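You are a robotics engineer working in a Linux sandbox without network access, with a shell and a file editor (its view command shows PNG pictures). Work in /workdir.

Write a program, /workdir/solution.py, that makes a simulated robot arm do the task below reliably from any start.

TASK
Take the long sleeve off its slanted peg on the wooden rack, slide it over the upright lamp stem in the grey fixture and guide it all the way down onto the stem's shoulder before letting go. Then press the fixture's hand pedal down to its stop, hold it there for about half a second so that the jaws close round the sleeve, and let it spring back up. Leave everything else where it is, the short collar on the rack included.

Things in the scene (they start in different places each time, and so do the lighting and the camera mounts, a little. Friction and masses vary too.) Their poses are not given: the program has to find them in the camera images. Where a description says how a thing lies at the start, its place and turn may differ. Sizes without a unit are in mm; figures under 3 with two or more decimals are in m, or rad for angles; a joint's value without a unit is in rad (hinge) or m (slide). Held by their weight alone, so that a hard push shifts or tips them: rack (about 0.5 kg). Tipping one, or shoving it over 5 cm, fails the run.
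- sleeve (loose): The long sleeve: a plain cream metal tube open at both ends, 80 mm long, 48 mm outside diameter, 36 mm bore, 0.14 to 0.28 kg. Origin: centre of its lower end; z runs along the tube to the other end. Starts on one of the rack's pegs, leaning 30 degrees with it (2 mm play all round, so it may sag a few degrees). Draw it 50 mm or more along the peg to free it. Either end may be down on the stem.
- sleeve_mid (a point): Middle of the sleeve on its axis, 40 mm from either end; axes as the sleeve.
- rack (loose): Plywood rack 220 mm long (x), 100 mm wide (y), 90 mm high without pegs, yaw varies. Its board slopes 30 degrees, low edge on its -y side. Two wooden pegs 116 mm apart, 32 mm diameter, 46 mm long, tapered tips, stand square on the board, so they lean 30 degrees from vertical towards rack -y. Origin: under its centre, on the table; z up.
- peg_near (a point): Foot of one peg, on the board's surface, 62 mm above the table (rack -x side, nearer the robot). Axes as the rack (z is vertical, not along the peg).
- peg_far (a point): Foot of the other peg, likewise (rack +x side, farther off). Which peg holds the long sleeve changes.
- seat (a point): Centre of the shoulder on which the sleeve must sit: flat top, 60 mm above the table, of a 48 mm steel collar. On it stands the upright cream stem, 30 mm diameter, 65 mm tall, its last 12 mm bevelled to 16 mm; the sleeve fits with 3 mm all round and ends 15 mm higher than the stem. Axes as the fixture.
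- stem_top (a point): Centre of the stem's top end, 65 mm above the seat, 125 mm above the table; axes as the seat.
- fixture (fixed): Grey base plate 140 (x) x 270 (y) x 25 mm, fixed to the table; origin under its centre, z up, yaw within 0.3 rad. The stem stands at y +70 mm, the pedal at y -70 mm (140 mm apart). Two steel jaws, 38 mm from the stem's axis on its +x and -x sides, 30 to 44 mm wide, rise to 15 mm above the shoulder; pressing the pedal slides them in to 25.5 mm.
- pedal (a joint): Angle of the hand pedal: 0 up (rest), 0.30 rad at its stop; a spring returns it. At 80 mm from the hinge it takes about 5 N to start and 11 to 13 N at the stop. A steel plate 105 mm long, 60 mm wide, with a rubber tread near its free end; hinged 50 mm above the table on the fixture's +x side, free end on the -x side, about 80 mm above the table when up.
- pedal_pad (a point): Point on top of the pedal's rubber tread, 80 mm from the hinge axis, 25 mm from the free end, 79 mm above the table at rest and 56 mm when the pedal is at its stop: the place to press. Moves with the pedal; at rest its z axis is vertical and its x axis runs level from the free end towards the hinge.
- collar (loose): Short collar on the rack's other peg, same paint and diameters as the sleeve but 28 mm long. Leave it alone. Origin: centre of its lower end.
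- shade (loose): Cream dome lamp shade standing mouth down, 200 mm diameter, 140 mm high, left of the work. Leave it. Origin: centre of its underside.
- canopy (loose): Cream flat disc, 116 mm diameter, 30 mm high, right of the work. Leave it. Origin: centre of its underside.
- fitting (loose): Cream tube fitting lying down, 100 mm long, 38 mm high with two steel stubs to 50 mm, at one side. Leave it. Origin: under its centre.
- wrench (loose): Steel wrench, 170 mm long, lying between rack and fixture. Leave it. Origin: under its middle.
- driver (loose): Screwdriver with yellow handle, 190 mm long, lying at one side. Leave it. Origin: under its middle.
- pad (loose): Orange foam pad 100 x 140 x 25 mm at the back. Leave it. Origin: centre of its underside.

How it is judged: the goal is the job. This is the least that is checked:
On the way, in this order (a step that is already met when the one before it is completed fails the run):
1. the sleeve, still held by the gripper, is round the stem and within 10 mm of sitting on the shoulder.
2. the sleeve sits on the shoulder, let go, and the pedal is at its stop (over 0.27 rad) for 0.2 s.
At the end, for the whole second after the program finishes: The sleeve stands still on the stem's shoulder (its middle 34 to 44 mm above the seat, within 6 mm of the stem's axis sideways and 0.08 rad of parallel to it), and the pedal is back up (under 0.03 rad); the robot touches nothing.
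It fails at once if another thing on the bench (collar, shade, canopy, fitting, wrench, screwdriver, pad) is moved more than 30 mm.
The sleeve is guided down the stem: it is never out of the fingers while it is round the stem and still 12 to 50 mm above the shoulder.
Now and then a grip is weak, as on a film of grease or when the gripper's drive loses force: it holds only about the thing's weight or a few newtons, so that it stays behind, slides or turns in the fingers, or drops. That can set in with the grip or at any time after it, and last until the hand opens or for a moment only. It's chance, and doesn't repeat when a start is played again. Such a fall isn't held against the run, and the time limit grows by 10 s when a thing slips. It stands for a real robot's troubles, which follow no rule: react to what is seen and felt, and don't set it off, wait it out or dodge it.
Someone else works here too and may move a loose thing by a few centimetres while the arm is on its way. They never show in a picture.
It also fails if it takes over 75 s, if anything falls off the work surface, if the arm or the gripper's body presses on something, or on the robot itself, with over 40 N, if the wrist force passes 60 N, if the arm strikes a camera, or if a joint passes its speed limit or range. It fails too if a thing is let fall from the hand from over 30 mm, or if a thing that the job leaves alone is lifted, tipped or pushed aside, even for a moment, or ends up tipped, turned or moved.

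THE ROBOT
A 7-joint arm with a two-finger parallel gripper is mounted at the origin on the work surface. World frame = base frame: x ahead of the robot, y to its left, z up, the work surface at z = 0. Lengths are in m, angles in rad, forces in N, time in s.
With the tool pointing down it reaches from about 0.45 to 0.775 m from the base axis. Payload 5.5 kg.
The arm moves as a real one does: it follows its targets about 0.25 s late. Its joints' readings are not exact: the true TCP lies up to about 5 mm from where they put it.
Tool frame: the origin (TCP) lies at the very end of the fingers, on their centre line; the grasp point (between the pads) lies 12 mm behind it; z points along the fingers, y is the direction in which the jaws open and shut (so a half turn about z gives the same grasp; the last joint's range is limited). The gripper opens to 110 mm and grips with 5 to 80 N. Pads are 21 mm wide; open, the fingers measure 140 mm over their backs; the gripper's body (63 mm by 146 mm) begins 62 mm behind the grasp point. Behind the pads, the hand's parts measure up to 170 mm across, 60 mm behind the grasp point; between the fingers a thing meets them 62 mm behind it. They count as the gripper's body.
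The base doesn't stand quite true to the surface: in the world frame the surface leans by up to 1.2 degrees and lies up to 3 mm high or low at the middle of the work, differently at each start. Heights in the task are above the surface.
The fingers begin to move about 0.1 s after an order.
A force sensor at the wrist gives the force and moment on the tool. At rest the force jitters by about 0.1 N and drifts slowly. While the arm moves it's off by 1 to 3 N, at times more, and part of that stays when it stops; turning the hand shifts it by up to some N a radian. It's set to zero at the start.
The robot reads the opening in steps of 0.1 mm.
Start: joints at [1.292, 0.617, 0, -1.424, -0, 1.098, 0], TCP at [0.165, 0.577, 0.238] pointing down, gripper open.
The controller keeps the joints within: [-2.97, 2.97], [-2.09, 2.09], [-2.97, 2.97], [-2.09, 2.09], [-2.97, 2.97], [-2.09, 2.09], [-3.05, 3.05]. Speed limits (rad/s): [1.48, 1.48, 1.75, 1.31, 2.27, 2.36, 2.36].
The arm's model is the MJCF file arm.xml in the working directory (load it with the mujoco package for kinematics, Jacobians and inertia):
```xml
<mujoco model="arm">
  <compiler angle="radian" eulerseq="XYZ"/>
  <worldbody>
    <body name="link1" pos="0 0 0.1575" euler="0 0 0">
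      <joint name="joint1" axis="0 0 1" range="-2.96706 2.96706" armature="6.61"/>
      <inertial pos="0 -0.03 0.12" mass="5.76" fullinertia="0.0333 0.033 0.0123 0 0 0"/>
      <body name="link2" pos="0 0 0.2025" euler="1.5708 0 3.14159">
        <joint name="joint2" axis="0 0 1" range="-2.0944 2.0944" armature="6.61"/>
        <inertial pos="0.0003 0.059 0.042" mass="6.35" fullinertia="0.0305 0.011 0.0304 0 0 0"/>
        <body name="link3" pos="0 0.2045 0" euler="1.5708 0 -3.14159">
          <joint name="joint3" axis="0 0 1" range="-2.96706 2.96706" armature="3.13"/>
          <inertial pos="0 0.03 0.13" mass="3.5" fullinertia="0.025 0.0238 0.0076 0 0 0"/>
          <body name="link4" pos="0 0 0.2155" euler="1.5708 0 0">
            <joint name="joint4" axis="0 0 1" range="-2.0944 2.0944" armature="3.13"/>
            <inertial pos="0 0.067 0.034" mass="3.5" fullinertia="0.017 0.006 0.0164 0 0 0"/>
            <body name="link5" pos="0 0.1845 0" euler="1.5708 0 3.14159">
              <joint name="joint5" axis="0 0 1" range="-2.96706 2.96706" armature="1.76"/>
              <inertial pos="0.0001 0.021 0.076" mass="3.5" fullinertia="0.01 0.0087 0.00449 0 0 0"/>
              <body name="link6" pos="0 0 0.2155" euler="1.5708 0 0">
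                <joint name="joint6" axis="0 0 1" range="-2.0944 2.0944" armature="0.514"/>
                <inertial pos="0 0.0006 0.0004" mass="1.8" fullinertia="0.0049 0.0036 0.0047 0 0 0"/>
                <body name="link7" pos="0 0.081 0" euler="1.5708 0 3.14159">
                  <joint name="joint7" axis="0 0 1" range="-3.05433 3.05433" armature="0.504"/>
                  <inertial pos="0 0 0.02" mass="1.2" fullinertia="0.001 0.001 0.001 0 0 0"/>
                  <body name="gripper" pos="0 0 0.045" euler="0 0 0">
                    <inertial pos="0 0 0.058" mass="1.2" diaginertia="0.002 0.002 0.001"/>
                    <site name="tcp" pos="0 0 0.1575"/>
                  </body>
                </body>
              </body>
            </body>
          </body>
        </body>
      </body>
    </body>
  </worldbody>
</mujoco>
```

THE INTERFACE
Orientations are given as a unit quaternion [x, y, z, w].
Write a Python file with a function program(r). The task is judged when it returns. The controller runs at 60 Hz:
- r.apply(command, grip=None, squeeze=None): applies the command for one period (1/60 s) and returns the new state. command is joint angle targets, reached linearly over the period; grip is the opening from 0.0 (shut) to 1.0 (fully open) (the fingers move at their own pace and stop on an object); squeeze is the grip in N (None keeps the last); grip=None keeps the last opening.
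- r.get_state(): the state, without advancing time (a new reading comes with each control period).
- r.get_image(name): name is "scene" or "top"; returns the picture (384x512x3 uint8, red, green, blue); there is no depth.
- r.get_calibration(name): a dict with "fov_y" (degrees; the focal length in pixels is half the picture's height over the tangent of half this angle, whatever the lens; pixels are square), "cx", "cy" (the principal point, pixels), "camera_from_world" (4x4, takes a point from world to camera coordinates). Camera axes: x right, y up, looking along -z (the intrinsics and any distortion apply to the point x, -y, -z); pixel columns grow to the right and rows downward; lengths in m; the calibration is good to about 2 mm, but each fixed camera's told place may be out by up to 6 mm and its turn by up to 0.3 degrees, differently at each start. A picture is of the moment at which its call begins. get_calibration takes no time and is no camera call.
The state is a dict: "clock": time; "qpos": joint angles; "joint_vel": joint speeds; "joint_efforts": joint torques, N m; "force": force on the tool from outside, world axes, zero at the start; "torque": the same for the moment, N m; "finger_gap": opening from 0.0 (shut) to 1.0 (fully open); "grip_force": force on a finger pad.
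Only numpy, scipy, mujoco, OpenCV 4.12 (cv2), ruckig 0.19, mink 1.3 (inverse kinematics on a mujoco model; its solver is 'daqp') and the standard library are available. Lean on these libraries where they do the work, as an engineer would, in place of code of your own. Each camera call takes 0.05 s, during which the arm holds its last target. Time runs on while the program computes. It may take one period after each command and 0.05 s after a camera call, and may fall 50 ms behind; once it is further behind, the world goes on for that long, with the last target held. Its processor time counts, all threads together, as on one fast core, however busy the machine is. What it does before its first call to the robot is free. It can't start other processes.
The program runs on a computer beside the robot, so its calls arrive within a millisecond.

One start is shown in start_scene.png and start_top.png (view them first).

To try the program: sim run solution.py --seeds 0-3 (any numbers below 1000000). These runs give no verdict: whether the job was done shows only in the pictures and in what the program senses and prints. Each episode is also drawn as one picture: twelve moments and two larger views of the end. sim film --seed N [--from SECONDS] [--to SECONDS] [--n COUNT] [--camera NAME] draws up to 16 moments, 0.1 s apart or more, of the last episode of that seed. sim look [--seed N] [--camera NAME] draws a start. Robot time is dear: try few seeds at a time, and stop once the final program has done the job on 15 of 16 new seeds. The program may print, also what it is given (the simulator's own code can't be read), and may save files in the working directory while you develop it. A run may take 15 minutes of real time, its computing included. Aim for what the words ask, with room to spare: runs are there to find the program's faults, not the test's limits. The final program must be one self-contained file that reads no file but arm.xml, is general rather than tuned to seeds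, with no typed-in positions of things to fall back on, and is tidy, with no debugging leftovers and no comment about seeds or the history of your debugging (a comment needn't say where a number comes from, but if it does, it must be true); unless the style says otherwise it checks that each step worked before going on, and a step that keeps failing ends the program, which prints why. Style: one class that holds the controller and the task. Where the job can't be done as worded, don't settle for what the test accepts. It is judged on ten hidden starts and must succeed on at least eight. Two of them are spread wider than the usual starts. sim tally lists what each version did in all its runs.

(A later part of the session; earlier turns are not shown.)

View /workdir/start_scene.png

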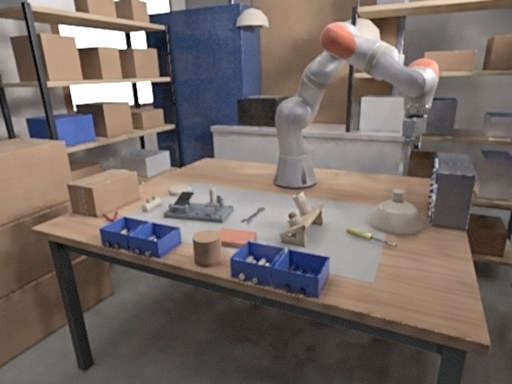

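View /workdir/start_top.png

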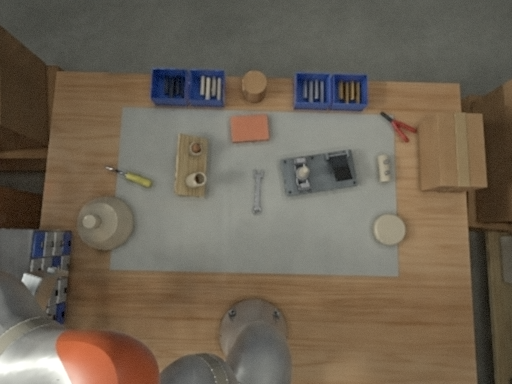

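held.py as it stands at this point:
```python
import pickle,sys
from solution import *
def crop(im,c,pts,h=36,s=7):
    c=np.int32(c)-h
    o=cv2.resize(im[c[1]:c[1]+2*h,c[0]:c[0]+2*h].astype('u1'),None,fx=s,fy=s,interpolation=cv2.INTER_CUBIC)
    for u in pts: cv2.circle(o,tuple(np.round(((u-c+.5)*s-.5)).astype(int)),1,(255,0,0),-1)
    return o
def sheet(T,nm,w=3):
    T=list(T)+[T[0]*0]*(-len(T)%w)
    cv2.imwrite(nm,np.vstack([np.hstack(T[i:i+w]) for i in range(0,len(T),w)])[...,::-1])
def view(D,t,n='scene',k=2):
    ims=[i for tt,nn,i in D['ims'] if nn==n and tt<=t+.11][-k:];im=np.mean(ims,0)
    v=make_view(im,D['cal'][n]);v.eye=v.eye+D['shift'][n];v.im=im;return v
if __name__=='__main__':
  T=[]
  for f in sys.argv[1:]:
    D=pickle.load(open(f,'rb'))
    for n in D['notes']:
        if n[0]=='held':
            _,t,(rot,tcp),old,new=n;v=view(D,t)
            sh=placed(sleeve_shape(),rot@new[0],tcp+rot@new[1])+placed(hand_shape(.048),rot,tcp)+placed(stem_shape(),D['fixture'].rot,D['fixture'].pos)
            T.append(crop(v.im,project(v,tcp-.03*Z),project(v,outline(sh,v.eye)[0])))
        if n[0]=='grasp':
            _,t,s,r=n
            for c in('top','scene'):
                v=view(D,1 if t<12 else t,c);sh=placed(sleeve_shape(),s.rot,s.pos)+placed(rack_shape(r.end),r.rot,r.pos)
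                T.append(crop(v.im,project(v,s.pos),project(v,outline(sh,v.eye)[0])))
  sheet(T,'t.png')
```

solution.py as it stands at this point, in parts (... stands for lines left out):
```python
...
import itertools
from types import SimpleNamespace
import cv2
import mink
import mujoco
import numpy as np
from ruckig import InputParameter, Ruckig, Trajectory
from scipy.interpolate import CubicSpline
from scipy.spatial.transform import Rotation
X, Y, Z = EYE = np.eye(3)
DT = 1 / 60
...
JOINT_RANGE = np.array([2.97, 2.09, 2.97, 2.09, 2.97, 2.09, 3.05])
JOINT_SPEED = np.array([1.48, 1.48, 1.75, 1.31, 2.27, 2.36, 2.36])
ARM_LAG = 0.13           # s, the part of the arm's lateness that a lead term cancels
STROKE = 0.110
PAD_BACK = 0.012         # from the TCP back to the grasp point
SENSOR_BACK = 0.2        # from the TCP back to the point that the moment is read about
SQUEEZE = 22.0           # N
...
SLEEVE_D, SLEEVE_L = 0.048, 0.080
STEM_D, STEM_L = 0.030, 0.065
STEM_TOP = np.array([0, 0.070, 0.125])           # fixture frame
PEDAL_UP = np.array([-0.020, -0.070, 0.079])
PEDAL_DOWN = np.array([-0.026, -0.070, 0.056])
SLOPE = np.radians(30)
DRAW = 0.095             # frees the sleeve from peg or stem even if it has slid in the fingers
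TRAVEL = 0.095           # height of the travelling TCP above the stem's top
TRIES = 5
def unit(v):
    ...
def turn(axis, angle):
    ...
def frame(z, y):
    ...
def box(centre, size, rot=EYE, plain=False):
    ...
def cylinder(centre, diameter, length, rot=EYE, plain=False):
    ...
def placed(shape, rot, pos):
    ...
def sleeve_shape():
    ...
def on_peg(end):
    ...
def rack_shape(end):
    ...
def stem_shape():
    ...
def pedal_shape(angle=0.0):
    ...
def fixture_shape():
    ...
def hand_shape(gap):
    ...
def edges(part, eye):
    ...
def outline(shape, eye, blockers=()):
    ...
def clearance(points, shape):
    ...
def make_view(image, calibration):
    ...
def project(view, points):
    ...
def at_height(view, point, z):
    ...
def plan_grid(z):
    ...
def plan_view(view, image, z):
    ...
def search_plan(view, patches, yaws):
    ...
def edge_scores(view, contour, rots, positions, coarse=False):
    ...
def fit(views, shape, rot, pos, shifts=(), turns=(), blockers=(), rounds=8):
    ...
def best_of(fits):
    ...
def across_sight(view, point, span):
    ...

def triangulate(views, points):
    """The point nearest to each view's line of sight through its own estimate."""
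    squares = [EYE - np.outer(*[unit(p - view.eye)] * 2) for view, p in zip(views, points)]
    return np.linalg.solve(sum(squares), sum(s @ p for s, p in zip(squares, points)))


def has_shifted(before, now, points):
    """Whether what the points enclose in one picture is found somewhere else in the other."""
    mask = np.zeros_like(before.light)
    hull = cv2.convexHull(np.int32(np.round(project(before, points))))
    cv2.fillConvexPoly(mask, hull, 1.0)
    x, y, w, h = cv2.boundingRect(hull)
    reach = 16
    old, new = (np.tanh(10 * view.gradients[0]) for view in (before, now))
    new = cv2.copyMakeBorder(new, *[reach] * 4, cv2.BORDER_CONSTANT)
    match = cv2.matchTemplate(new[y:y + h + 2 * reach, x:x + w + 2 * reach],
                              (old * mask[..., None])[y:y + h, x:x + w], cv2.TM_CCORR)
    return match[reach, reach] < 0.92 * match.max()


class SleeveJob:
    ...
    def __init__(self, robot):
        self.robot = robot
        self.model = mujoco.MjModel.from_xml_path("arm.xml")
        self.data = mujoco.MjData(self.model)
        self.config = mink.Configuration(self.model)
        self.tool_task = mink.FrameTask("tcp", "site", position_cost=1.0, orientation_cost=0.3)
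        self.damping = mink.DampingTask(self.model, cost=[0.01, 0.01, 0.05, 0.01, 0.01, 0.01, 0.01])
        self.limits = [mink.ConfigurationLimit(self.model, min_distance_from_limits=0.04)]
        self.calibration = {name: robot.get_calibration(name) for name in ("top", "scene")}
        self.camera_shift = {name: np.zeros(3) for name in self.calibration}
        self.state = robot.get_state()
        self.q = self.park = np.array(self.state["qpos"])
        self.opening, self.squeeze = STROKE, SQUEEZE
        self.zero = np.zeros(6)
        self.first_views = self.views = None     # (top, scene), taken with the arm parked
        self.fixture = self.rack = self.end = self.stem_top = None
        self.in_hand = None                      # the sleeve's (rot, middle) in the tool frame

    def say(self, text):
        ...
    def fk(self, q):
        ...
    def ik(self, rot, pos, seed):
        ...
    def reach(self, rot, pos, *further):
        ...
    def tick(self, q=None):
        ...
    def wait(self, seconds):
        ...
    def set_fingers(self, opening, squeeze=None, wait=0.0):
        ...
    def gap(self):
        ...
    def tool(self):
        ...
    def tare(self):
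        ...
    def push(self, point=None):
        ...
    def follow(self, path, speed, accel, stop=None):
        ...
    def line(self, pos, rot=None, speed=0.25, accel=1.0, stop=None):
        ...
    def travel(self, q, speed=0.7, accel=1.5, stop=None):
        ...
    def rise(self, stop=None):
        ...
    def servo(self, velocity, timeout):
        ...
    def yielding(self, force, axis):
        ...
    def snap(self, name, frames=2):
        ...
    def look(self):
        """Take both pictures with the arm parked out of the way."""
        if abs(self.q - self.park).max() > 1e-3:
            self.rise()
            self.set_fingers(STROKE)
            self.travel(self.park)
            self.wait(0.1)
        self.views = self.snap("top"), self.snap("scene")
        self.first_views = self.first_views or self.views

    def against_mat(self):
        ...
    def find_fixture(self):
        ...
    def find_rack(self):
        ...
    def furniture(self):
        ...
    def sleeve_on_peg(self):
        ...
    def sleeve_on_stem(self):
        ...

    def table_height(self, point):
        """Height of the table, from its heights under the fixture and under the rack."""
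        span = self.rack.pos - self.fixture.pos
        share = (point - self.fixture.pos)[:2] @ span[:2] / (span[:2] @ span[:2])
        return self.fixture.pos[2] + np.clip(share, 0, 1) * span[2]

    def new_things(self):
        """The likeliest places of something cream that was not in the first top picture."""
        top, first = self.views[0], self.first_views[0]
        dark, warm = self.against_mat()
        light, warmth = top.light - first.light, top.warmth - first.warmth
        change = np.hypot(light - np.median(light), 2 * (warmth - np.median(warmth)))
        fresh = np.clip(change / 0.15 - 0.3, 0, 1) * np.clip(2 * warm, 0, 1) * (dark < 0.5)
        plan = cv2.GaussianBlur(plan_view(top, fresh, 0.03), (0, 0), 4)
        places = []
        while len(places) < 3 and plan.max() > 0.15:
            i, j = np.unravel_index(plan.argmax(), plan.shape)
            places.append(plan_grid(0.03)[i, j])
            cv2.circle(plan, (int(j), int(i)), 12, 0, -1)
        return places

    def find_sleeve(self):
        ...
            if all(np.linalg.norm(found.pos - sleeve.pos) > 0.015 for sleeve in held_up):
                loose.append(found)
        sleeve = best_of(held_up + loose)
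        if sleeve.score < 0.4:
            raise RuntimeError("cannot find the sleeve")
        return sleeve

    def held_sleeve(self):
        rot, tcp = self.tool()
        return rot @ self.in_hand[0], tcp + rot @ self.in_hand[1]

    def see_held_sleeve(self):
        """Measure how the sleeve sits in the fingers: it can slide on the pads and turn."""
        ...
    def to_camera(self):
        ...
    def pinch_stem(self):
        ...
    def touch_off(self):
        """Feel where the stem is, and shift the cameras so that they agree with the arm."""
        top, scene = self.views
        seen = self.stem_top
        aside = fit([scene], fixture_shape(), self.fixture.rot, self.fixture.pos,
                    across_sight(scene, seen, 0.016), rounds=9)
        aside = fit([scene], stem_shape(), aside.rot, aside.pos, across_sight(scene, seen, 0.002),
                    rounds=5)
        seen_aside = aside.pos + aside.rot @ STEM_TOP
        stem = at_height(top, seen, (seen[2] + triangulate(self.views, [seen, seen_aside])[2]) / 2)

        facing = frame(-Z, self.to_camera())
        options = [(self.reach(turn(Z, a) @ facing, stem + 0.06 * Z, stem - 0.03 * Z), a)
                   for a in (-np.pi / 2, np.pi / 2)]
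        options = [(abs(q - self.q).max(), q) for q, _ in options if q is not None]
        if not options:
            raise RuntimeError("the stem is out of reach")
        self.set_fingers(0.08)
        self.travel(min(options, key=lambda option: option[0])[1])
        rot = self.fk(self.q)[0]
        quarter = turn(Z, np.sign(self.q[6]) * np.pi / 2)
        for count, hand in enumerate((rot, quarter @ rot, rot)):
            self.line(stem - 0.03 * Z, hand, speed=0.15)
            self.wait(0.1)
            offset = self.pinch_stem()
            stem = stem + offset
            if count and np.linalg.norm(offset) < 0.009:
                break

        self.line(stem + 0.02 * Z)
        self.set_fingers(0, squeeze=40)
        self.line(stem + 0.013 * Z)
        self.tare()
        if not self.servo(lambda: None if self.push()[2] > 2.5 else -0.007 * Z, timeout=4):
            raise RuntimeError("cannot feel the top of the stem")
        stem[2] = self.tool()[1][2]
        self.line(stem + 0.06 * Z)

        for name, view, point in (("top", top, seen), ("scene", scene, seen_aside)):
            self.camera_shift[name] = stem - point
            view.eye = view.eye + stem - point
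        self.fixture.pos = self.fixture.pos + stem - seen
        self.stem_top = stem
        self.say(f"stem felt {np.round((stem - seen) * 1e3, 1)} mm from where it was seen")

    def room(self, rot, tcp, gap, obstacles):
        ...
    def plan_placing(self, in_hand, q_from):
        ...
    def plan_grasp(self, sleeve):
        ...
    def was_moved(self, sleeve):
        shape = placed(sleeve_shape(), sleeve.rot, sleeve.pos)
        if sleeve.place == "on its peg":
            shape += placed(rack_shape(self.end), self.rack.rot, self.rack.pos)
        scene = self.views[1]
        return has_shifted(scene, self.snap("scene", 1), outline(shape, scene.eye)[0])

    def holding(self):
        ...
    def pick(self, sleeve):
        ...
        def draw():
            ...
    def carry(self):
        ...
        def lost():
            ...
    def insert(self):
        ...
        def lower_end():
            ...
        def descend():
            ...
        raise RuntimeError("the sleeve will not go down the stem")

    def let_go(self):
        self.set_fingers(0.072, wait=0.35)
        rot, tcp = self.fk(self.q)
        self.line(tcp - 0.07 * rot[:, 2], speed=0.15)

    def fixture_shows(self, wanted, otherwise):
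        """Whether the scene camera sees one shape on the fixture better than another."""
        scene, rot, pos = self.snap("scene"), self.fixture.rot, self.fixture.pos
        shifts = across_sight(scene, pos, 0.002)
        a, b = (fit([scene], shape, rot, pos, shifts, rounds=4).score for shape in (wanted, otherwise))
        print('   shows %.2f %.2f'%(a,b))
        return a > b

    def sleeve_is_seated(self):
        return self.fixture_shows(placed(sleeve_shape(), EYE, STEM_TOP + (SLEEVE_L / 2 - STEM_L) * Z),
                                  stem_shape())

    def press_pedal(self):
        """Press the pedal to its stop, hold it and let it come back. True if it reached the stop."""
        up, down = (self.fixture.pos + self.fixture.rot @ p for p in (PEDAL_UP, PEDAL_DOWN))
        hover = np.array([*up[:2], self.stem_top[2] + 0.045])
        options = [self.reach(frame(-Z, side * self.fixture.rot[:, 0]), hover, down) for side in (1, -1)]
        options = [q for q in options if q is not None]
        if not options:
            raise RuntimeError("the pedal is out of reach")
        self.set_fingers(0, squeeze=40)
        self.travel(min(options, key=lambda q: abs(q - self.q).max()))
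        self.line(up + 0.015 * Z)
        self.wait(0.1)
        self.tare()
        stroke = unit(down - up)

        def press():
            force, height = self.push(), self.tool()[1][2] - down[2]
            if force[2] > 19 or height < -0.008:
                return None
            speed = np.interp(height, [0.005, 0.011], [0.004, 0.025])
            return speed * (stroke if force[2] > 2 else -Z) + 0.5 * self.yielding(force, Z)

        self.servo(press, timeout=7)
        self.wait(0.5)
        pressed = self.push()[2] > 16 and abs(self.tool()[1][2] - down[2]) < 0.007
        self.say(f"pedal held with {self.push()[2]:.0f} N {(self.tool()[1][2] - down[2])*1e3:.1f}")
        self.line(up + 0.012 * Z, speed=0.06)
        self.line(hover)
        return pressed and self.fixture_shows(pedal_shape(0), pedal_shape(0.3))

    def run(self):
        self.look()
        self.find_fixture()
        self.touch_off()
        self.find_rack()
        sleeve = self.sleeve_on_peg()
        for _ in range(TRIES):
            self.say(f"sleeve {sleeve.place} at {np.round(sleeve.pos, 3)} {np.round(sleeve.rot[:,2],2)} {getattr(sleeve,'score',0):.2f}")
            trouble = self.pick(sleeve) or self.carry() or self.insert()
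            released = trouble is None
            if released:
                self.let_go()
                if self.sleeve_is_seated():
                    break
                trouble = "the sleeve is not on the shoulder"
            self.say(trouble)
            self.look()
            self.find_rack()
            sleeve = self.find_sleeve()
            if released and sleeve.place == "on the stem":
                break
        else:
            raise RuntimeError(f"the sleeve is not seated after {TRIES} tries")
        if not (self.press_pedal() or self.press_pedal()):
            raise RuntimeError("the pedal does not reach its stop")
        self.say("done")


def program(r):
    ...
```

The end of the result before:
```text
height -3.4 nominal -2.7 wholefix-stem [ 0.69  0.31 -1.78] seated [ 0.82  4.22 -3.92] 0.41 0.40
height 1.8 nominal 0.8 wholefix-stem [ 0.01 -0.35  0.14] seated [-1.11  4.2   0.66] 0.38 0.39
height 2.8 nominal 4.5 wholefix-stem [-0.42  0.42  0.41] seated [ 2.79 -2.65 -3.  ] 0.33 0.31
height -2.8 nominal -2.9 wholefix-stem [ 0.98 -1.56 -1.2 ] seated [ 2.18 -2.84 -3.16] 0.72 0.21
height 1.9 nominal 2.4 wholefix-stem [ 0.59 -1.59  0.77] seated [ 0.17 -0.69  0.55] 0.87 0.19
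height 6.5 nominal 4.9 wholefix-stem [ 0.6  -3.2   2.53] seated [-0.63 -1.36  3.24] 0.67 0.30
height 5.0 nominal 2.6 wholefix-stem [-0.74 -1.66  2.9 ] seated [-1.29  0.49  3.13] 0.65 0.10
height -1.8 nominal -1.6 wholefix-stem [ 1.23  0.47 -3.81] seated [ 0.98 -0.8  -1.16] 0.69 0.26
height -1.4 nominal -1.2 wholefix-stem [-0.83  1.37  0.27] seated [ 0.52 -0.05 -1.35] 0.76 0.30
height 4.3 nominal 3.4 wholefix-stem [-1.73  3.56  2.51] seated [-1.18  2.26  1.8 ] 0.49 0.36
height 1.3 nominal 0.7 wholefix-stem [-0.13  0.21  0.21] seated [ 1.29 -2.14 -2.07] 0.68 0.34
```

```bash
cd /workdir; python - <<'E'
exec(open('/dev/stdin').read()) if False else None
s=open('solution.py').read()
a='''        aside = fit([scene], stem_shape(), aside.rot, aside.pos, across_sight(scene, seen, 0.002),
                    rounds=5)
'''
b='''        aside = fit([scene], fixture_shape(), aside.rot, aside.pos, across_sight(scene, seen, 0.002),
                    0.012 * EYE, rounds=5)
'''
assert a in s; open('solution.py','w').write(s.replace(a,b))
E
cat > drop.txt <<'E'
_tick=Dev.tick
def _t2(self,q=None):
    if getattr(self,'drop_at',None) and self.state['clock']>self.drop_at:
        self.opening=0.056; self.drop_at=None; print('   FORCED DROP at',np.round(self.tool()[1],3))
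    _tick(self,q)
Dev.tick=_t2
_carry=Dev.carry
def _c2(self):
    if not hasattr(self,'dropped'):
        self.dropped=True; self.drop_at=self.state['clock']+(int(abs(self.stem_top[0])*1e6)%100)/100*2.2
    return _carry(self)
Dev.carry=_c2
E
cat > stop.txt <<'E'
def _f(self):
    self.robot.notes.append(('search',self.state['clock'],self.rack,self.end)); raise RuntimeError('data')
Dev.find_sleeve=_f
E
mk(){ cat solution.py > dev.py; cat "$@" /dev/null > extra.tmp; sed '/#EXTRA/r extra.tmp' devtail.py >> dev.py; }; declare -f mk > mk.sh; mk drop.txt stop.txt; mkdir -p old; mv data/r* old/; sim run dev.py --seeds 12-19 | grep -v drawn
```

```text
seed 12: ran (21.82 s, 0.5 s of it while the program computed)
  peaks (forces smoothed over 0.04 s; joint_speed as a share of its limit): {'wrist_N': 17.74, 'joint_speed': 0.7}
  printed:
    data/r1799223739339305285.pkl
     10.0 s  stem felt [-2.7 -4.3  4.8] mm from where it was seen
       touch_off ends 10.0  maxF 20.7 gap 0.5
     10.0 s  sleeve on its peg at [0.513 0.231 0.098] [ 0.06 -0.5   0.87] 0.00
       grasp cost -0.00 room 27 [ 0.08  0.61  0.03 -1.7   0.64  0.95 -0.43] rack [0.568 0.259 0.002] 0.74
       pick ends 17.4  maxF 5.6 gap 48.2
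       FORCED DROP at [0.518 0.186 0.222]
       carry ends 18.4  maxF 4.2 gap 55.9
     18.4 s  the sleeve fell
     20.3 s  giving up: data
seed 13: ran (23.68 s, 0.43 s of it while the program computed)
  peaks (forces smoothed over 0.04 s; joint_speed as a share of its limit): {'wrist_N': 16.4, 'joint_speed': 0.7}
  printed:
    data/r1799223739749469861.pkl
     10.7 s  stem felt [-4.7 -5.9 -1. ] mm from where it was seen
       touch_off ends 10.7  maxF 18.5 gap 0.5
     10.7 s  sleeve on its peg at [0.518 0.178 0.095] [-0.18 -0.47  0.87] 0.00
       grasp cost 0.01 room 27 [-0.    0.48  0.04 -1.95  0.81  0.66 -0.25] rack [ 0.58   0.178 -0.001] 0.79
       pick ends 18.3  maxF 7.5 gap 48.0
       FORCED DROP at [0.554 0.038 0.219]
       carry ends 19.9  maxF 5.2 gap 55.9
     19.9 s  the sleeve fell
     22.2 s  giving up: data
seed 14: ran (23.42 s, 0.34 s of it while the program computed)
  peaks (forces smoothed over 0.04 s; joint_speed as a share of its limit): {'wrist_N': 27.72, 'joint_speed': 0.7}
  printed:
    data/r1799223739599568444.pkl
      9.9 s  stem felt [ 0.6 -6.5  1. ] mm from where it was seen
       touch_off ends 9.9  maxF 31.0 gap 0.5
      9.9 s  sleeve on its peg at [0.503 0.235 0.094] [ 0.24 -0.44  0.87] 0.00
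       grasp cost -0.01 room 27 [ 0.12  0.72  0.02 -1.51  0.52  1.17 -0.63] rack [ 0.543  0.282 -0.001] 0.78
       pick ends 17.6  maxF 3.3 gap 48.2
       FORCED DROP at [ 0.501 -0.038  0.221]
       carry ends 19.7  maxF 4.2 gap 48.2
       insert ends 19.8  maxF 2.0 gap 55.4
     19.8 s  the sleeve fell
     21.9 s  giving up: data
seed 15: ran (22.57 s, 0.55 s of it while the program computed)
  peaks (forces smoothed over 0.04 s; joint_speed as a share of its limit): {'wrist_N': 15.4, 'joint_speed': 0.7}
  printed:
    data/r1799223739891987869.pkl
      9.6 s  stem felt [ 1.9 -6.5  2. ] mm from where it was seen
       touch_off ends 9.6  maxF 18.0 gap 0.5
      9.6 s  sleeve on its peg at [ 0.607 -0.183  0.09 ] [-0.02 -0.5   0.87] 0.00
       grasp cost 0.00 room 27 [-0.55  0.94  0.02 -1.08  0.45  1.4  -0.63] rack [ 0.551 -0.158 -0.005] 0.73
       pick ends 17.3  maxF 4.9 gap 48.2
       FORCED DROP at [ 0.628 -0.143  0.222]
       carry ends 18.9  maxF 8.6 gap 55.9
     18.9 s  the sleeve fell
     21.1 s  giving up: data
seed 16: ran (23.64 s, 0.56 s of it while the program computed)
  peaks (forces smoothed over 0.04 s; joint_speed as a share of its limit): {'wrist_N': 18.98, 'joint_speed': 0.7}
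  printed:
    data/r1799223781346466421.pkl
      9.6 s  stem felt [1.9 2.8 4.4] mm from where it was seen
       touch_off ends 9.6  maxF 21.7 gap 0.5
      9.6 s  sleeve on its peg at [0.45  0.27  0.097] [ 0.31 -0.39  0.87] 0.00
       grasp cost -0.01 room 27 [ 0.22  0.68  0.02 -1.57  0.5   1.18 -0.7 ] rack [0.482 0.323 0.001] 0.84
       pick ends 17.5  maxF 4.3 gap 48.0
       FORCED DROP at [ 0.6   -0.108  0.224]
       carry ends 19.8  maxF 5.1 gap 51.5
       insert ends 19.9  maxF 1.9 gap 55.8
     19.9 s  the sleeve fell
     22.1 s  giving up: data
seed 17: ran (22.3 s, 0.47 s of it while the program computed)
  peaks (forces smoothed over 0.04 s; joint_speed as a share of its limit): {'wrist_N': 14.84, 'joint_speed': 0.7}
  printed:
    data/r1799223783884310079.pkl
      8.9 s  stem felt [  7.1 -11.5   7.5] mm from where it was seen
       touch_off ends 8.9  maxF 21.3 gap 0.5
      8.9 s  sleeve on its peg at [ 0.538 -0.253  0.094] [ 0.14 -0.48  0.87] 0.00
       grasp cost -0.00 room 27 [-0.63  0.99  0.01 -0.96  0.31  1.61 -0.95] rack [ 0.588 -0.216 -0.002] 0.86
       pick ends 16.7  maxF 12.4 gap 48.0
       FORCED DROP at [ 0.653 -0.016  0.227]
       carry ends 18.9  maxF 7.0 gap 55.9
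     18.9 s  the sleeve fell
     20.8 s  giving up: data
seed 18: ran (21.69 s, 0.46 s of it while the program computed)
  peaks (forces smoothed over 0.04 s; joint_speed as a share of its limit): {'wrist_N': 16.99, 'joint_speed': 0.7}
  printed:
    data/r1799223786752728254.pkl
      9.8 s  stem felt [-2.6 -6.3  3.7] mm from where it was seen
       touch_off ends 9.8  maxF 18.6 gap 0.5
      9.8 s  sleeve on its peg at [0.507 0.067 0.097] [-0.19 -0.46  0.87] 0.00
       grasp cost 0.01 room 27 [-0.24  0.47  0.03 -1.96  0.75  0.78 -0.4 ] rack [0.462 0.108 0.001] 0.86
       pick ends 17.4  maxF 13.1 gap 48.0
       FORCED DROP at [0.491 0.026 0.182]
       carry ends 17.9  maxF 4.1 gap 55.8
     17.9 s  the sleeve fell
     20.2 s  giving up: data
seed 19: ran (26.4 s, 0.53 s of it while the program computed)
  peaks (forces smoothed over 0.04 s; joint_speed as a share of its limit): {'wrist_N': 26.26, 'joint_speed': 0.7}
  printed:
    data/r1799223786583378668.pkl
     13.2 s  stem felt [ -5.2 -10.2  -0.5] mm from where it was seen
       touch_off ends 13.2  maxF 29.1 gap 0.5
     13.2 s  sleeve on its peg at [0.535 0.122 0.098] [ 0.09 -0.49  0.87] 0.00
       grasp cost -0.00 room 27 [-0.11  0.68  0.02 -1.59  0.56  1.09 -0.59] rack [0.474 0.133 0.002] 0.79
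       pick ends 20.5  maxF 5.6 gap 48.0
       FORCED DROP at [ 0.497 -0.071  0.219]
       carry ends 22.6  maxF 4.7 gap 48.0
       insert ends 22.7  maxF 0.8 gap 55.6
     22.7 s  the sleeve fell
     24.9 s  giving up: data
8 run
```

```bash
cd /workdir; cat > dv.py <<'E'
from held import *
import glob
T=[]
for f in sorted(glob.glob('data/r*')):
    D=pickle.load(open(f,'rb'));v=view(D,99,'top')
    T.append(cv2.resize(np.clip(v.im[70:300,90:430]*1.2,0,255).astype('u1'),None,fx=1.6,fy=1.6,interpolation=cv2.INTER_CUBIC))
sheet(T,'t.png',3)
E
python dv.py
```

View /workdir/t.png

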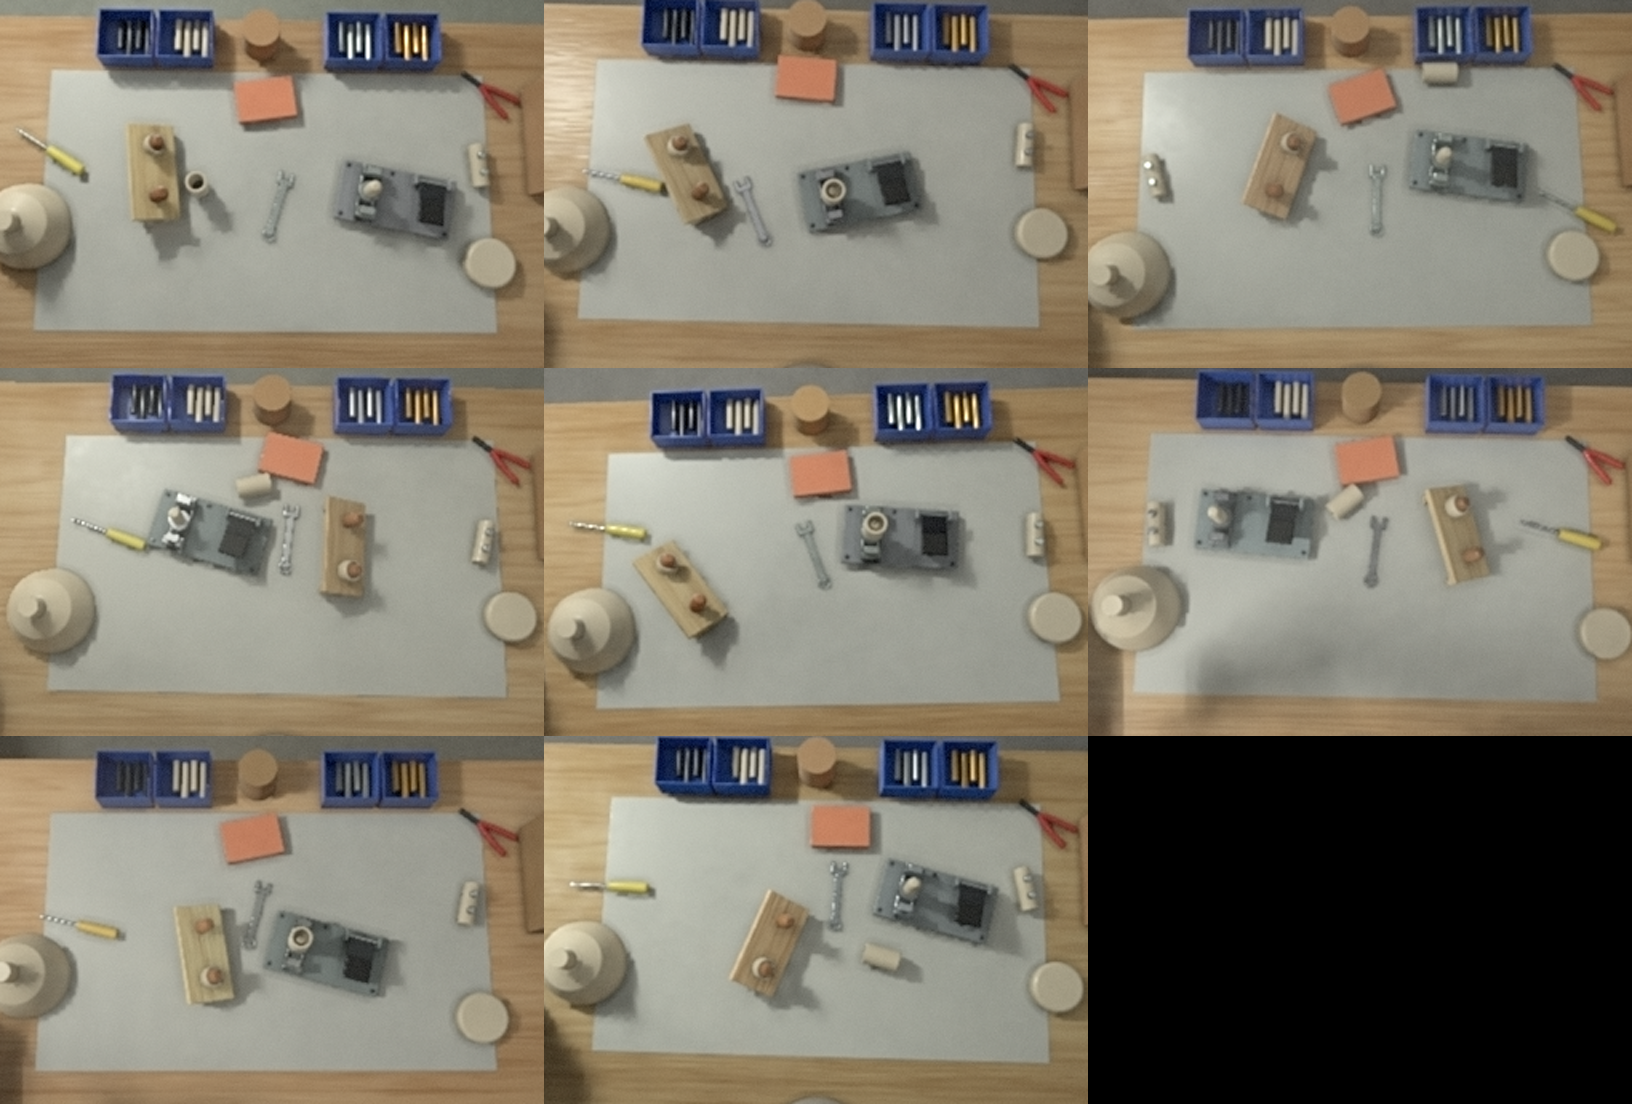

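```bash
cd /workdir; cat > ed.py <<'E'
s=open('solution.py').read()
def rep(a,b,n=1):
    global s
    assert s.count(a)==n,(a,s.count(a))
    s=s.replace(a,b)
def between(a,b,new):
    global s
    i=s.index(a);j=s.index(b,i);s=s[:i]+new+s[j:]
def save(): open('solution.py','w').write(s)
E
python - <<'E'
exec(open('ed.py').read())
rep('''def has_shifted(''','''def changes(before, now):
    """The picture now with its change from before (0 to 1) and only the edges that are new."""
    light, warmth = now.light - before.light, now.warmth - before.warmth
    change = np.hypot(light - np.median(light), 2 * (warmth - np.median(warmth)))
    gradients = []
    for old, new in zip(before.gradients, now.gradients):
        novelty = np.linalg.norm(new - old, axis=2) / (np.linalg.norm(new, axis=2) + 1e-3)
        gradients.append(new * np.minimum(novelty, 1)[..., None])
    return SimpleNamespace(**{**vars(now), "gradients": gradients,
                              "change": np.clip(cv2.blur(change, (2, 2)) / 0.08 - 0.5, 0, 1)})


def silhouette(view, points):
    mask = np.zeros(view.light.shape, np.uint8)
    return cv2.fillConvexPoly(mask, cv2.convexHull(np.int32(np.round(project(view, points)))), 1)


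def has_shifted(''')
rep('''    mask = np.zeros_like(before.light)
    hull = cv2.convexHull(np.int32(np.round(project(before, points))))
    cv2.fillConvexPoly(mask, hull, 1.0)
    x, y, w, h = cv2.boundingRect(hull)
''','''    mask = silhouette(before, points)
    x, y, w, h = cv2.boundingRect(mask)
''')
between("    def new_things(self):","    def held_sleeve",'''    def new_things(self, top):
        """The likeliest places of something cream among the top picture's changes."""
        dark, warm = self.against_mat()
        fresh = top.change * np.clip(2 * warm, 0, 1) * (dark < 0.5)
        plan = cv2.GaussianBlur(plan_view(top, fresh, 0.03), (0, 0), 4)
        places = []
        while len(places) < 4 and plan.max() > 0.25:
            i, j = np.unravel_index(plan.argmax(), plan.shape)
            places.append(plan_grid(0.03)[i, j])
            cv2.circle(plan, (int(j), int(i)), 12, 0, -1)
        return places

    def find_loose_sleeve(self, views):
        """The best pose for a fallen sleeve among the changes in the pictures, or None."""
        top, shape, furniture = views[0], sleeve_shape(), self.furniture()
        lying = [turn(Z, yaw) @ turn(X, np.pi / 2) for yaw in np.arange(6) * np.pi / 6]
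        leaning = [turn(Z, yaw) @ turn(X, 1.1) for yaw in np.arange(8) * np.pi / 4]
        # Each way of resting: orientation, height of the middle, and whether that is exact.
        rests = ([(EYE, z, True) for z in (0.04, 0.065)]
                 + [(rot, z, True) for rot in lying for z in (0.024, 0.049)]
                 + [(rot, 0.045, False) for rot in leaning] + [(rot, 0.09, False) for rot in lying])
        fits = []
        for place, (rot, z, flat) in itertools.product(self.new_things(top), rests):
            pos = at_height(top, place, z + self.table_height(place))
            shifts = np.diag([0.016, 0.016, 0.001 if flat else 0.01])
            turns = [0.25 * Z] if flat else 0.25 * rot.T[:2]
            fits.append(fit(views, shape, rot, pos, shifts, turns, furniture, rounds=3))
            fits[-1].more = 0.4 * shifts, 0.4 * np.array(turns), flat
        possible = []
        for guess in sorted(fits, key=lambda guess: -guess.score)[:12]:
            shifts, turns, flat = guess.more
            found = fit(views, shape, guess.rot, guess.pos, shifts, turns, furniture, rounds=6)
            found.place = "loose"
            axis = found.pos + np.outer([-0.02, 0, 0.02], found.rot[:, 2])
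            skin = edges(placed(shape, found.rot, found.pos)[0], top.eye)[0]
            aloft = skin[:, 2].min() - self.table_height(found.pos)
            changed = top.change[silhouette(top, skin) > 0].mean()
            found.score = found.score * min(1, changed / 0.7) - (0 if flat else 0.08)
            if (clearance(axis, furniture) > 0.014 and aloft > -0.008
                    and (aloft < 0.008 or clearance(skin, furniture) < 0.01)):
                possible.append(found)
        return best_of(possible) if possible else None

    def find_sleeve(self):
        """Where the sleeve is after it may have left its peg."""
        fresh = [changes(old, new) for old, new in zip(self.peg_views, self.views)]
        peg, stem = self.sleeve_on_peg(), self.sleeve_on_stem()
        for sleeve, views in ((peg, self.views), (stem, fresh)):
            sleeve.score = fit(views, sleeve_shape(), sleeve.rot, sleeve.pos, 0.003 * EYE,
                               blockers=self.furniture(), rounds=5).score
        loose = self.find_loose_sleeve(fresh)
        print('   peg %.2f stem %.2f'%(peg.score,stem.score), loose and (round(loose.score,2),loose.pos.round(3),loose.rot[:,2].round(2)))
        return loose or peg

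''')
rep("self.first_views = self.first_views or self.views","self.peg_views = self.peg_views or self.views")
rep("self.first_views = self.views = None     # (top, scene), taken with the arm parked","""self.views = None                        # (top, scene), taken with the arm parked
        self.peg_views = None                    # the last such pair with the sleeve on its peg""")
save()
E
cat > fs.py <<'E'
from held import *
import glob,time
cv2.setNumThreads(1)
class R:
    def __init__(s,D): s.D=D
    def get_state(s): return s.D['log'][0][0]
    def get_calibration(s,n): return s.D['cal'][n]
def job(D,t):
    j=SleeveJob(R(D));j.fixture=D['fixture'];j.stem_top=D['stem'];j.views=j.peg_views=(view(D,1,'top'),view(D,1));j.find_rack()
    j.views=(view(D,t,'top'),view(D,t));j.find_rack();return j
def red(j):
    # redness of the peg's place
    s=j.sleeve_on_peg();out=[]
    for v in j.views:
        u=np.int32(project(v,s.pos-.005*s.rot[:,2]).round());p=v.im[u[1]-1:u[1]+2,u[0]-1:u[0]+2].mean((0,1));out.append(round(np.log(p[0]/p[2]),2))
    return out
if __name__=='__main__':
  T=[]
  for f,t in [(f,99) for f in sorted(glob.glob('data/r*'))]+[('old/r1799223573324248863.pkl',t) for t in(29,41,1)]:
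    D=pickle.load(open(f,'rb'));j=job(D,t);t0=time.time()
    j2=job(D,1);s=j2.sleeve_on_peg();print('full peg %.2f'%fit(j2.views,sleeve_shape(),s.rot,s.pos,.003*EYE,blockers=j2.furniture(),rounds=5).score,red(j2),red(j));t0=time.time()
    s=j.find_sleeve();print('     t',round(time.time()-t0,1))
    for v in j.views: T.append(crop(v.im,project(v,s.pos),project(v,outline(placed(sleeve_shape(),s.rot,s.pos),v.eye)[0])[::2],26,5))
  sheet(T,'t.png',6)
E
OMP_NUM_THREADS=1 python fs.py
```

View /workdir/t.png

```text
full peg 0.89 [np.float64(0.29), np.float64(0.16)] [np.float64(0.69), np.float64(0.3)]
   peg 0.36 stem 0.12 (np.float32(0.78), array([0.542, 0.162, 0.042]), array([0., 0., 1.]))
     t 2.7
full peg 0.93 [np.float64(0.23), np.float64(0.19)] [np.float64(0.58), np.float64(0.31)]
   peg 0.32 stem 1.00 None
     t 2.4
full peg 0.94 [np.float64(0.35), np.float64(0.14)] [np.float64(0.5), np.float64(0.32)]
   peg 0.48 stem 0.07 (np.float32(0.65), array([ 0.812, -0.195,  0.023]), array([-0.05,  1.  ,  0.  ]))
     t 2.0
full peg 0.74 [np.float64(0.23), np.float64(0.14)] [np.float64(0.53), np.float64(0.3)]
   peg 0.30 stem 0.18 (np.float32(0.68), array([0.702, 0.058, 0.023]), array([ 0.29, -0.96,  0.  ]))
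     t 4.1
full peg 0.93 [np.float64(0.23), np.float64(0.18)] [np.float64(0.64), np.float64(0.47)]
   peg 0.35 stem 0.93 None
     t 2.8
full peg 0.95 [np.float64(0.21), np.float64(0.17)] [np.float64(0.46), np.float64(0.31)]
   peg 0.35 stem 0.06 (np.float32(0.62), array([0.663, 0.046, 0.034]), array([ 0.63, -0.76,  0.16]))
     t 3.6
full peg 0.83 [np.float64(0.22), np.float64(0.15)] [np.float64(0.56), np.float64(0.37)]
   peg 0.47 stem 1.02 None
     t 2.0
full peg 1.00 [np.float64(0.25), np.float64(0.15)] [np.float64(0.65), np.float64(0.32)]
   peg 0.45 stem 0.10 (np.float32(0.6), array([ 0.444, -0.143,  0.025]), array([-0.16, -0.99,  0.  ]))
     t 3.0
full peg 0.94 [np.float64(0.22), np.float64(0.14)] [np.float64(0.59), np.float64(0.3)]
   peg 0.36 stem 0.61 None
     t 2.0
full peg 0.94 [np.float64(0.22), np.float64(0.14)] [np.float64(0.61), np.float64(0.26)]
   peg 0.36 stem 0.68 None
     t 3.6
full peg 0.94 [np.float64(0.22), np.float64(0.14)] [np.float64(0.22), np.float64(0.14)]
   peg 0.94 stem 0.00 None
     t 0.1
```

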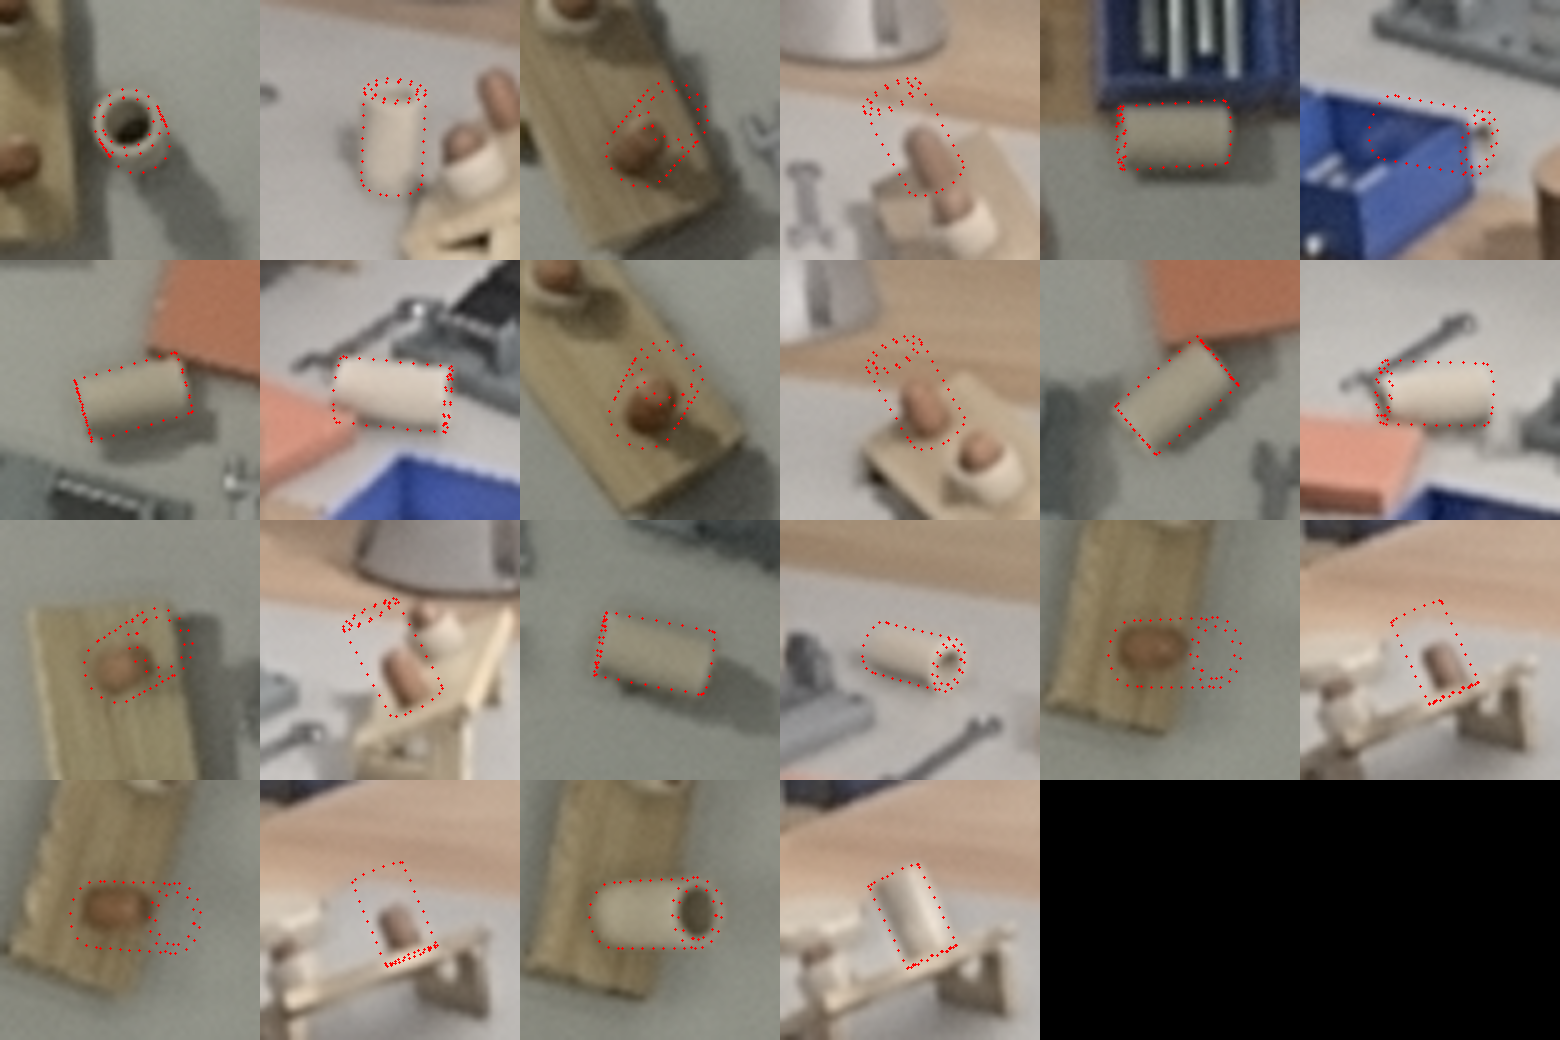

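```bash
cd /workdir; python - <<'E'
exec(open('ed.py').read())
between("        fresh = [changes(old, new)","    def held_sleeve",'''        fresh = [changes(old, new) for old, new in zip(self.peg_views, self.views)]
        peg, stem = self.sleeve_on_peg(), self.sleeve_on_stem()
        for sleeve, views, enough in ((stem, fresh, 0.4), (peg, self.views, 0.58)):
            if fit(views, sleeve_shape(), sleeve.rot, sleeve.pos, 0.003 * EYE,
                   blockers=self.furniture(), rounds=5).score > enough:
                return sleeve
        loose = self.find_loose_sleeve(fresh)
        if loose is None or loose.score < 0.35:
            raise RuntimeError("cannot find the sleeve")
        return loose

''')
rep("(0 if flat else 0.08)","(0 if flat else 0.12)")
rep("0.001 if flat else 0.01]","0.003 if flat else 0.01]")
between("    def fixture_shows","    def press_pedal",'''    def shows(self, view, shape):
        """How well a picture shows a shape on the fixture."""
        rot, pos = self.fixture.rot, self.fixture.pos
        return fit([view], shape, rot, pos, across_sight(view, pos, 0.002), rounds=4).score

    def sleeve_is_seated(self):
        seated = placed(sleeve_shape(), EYE, STEM_TOP + (SLEEVE_L / 2 - STEM_L) * Z)
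        return self.shows(changes(self.peg_views[1], self.snap("scene")), seated) > 0.33

    def pedal_is_up(self):
        scene = self.snap("scene")
        return self.shows(scene, pedal_shape(0)) > self.shows(scene, pedal_shape(0.3))

''')
rep("self.fixture_shows(pedal_shape(0), pedal_shape(0.3))","self.pedal_is_up()")
rep('''            if released and sleeve.place''','''            if sleeve.place == "on its peg":
                self.peg_views = self.views
            if released and sleeve.place''')
save()
E
cat > mv.py <<'E'
from fs import *
def nums(before,now,points):
    mask = silhouette(before, points);x, y, w, h = cv2.boundingRect(mask);reach = 16
    old, new = (np.tanh(10 * view.gradients[0]) for view in (before, now))
    new = cv2.copyMakeBorder(new, *[reach] * 4, cv2.BORDER_CONSTANT);t=(old * mask[..., None])[y:y + h, x:x + w]
    m = cv2.matchTemplate(new[y:y + h + 2 * reach, x:x + w + 2 * reach],t, cv2.TM_CCORR)/(t*t).sum()
    k=m.copy();k[reach,reach]=0
    return '%.2f/%.2f'%(m[reach,reach],k.max())
T=[]
for f in sorted(glob.glob('old/r*')+glob.glob('data/r*')):
    D=pickle.load(open(f,'rb'));g=[n for n in D['notes'] if n[0]=='grasp'][0];s,r=g[2:]
    sh=placed(sleeve_shape(),s.rot,s.pos)+placed(rack_shape(r.end),r.rot,r.pos);v0=view(D,1);P=outline(sh,v0.eye)[0]
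    ts=[t for t,n,_ in D['ims'] if t>g[1]][:2]
    out=[nums(v0,view(D,t-.1,k=1),P) for t in ts]
    F=D['fixture'];j=SleeveJob(R(D));j.fixture=F;seated = placed(sleeve_shape(), EYE, STEM_TOP + (SLEEVE_L / 2 - STEM_L) * Z)
    lg=[n for n in D['notes'] if n[0]=='let_go']
    print(out,'seated %.2f'%j.shows(changes(v0,view(D,lg[0][1]+1.2 if lg else 99)),seated),bool(lg))
    if '573324248863' in f: print('   moved rack',nums(v0,view(D,41),P),nums(view(D,29),view(D,41),P))
    if f[0]=='d':
        a,b=view(D,1,'top'),view(D,99,'top');T.append(np.clip(abs(a.im-b.im)*4,0,255).astype('u1'))
sheet(T,'t.png',3)
E
OMP_NUM_THREADS=1 python mv.py
```

View /workdir/t.png

```text
['1.00/0.88', '0.95/0.84'] seated 0.05 False
['1.00/0.87', '0.99/0.86'] seated 0.63 False
['1.00/0.88', '0.91/0.83'] seated 0.03 False
['1.02/0.92', '0.95/0.87'] seated 0.07 False
['1.00/0.88', '0.97/0.85'] seated 0.55 False
['1.00/0.86', '0.91/0.80'] seated 0.04 False
['1.00/0.86', '0.92/0.80'] seated 0.65 False
['1.01/0.89', '0.85/0.80'] seated 0.05 False
['1.02/0.88', '0.84/0.74'] seated 0.07 True
['0.97/0.88', '0.91/0.85'] seated 0.09 True
['1.00/0.87', '0.95/0.86'] seated 0.08 True
['1.00/0.89', '0.78/0.68'] seated 0.68 True
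['0.99/0.88', '0.98/0.88'] seated 0.82 True
['1.00/0.89', '0.96/0.86'] seated 0.58 True
['0.93/0.83', '0.90/0.80'] seated 0.63 True
['0.97/0.86', '0.89/0.79'] seated 0.63 True
['1.02/0.91', '0.91/0.81'] seated 0.68 True
['0.97/0.86', '0.86/0.78'] seated 0.42 True
   moved rack 0.47/0.61 0.44/0.70
['1.06/0.94', '0.76/0.71'] seated 0.61 True
```

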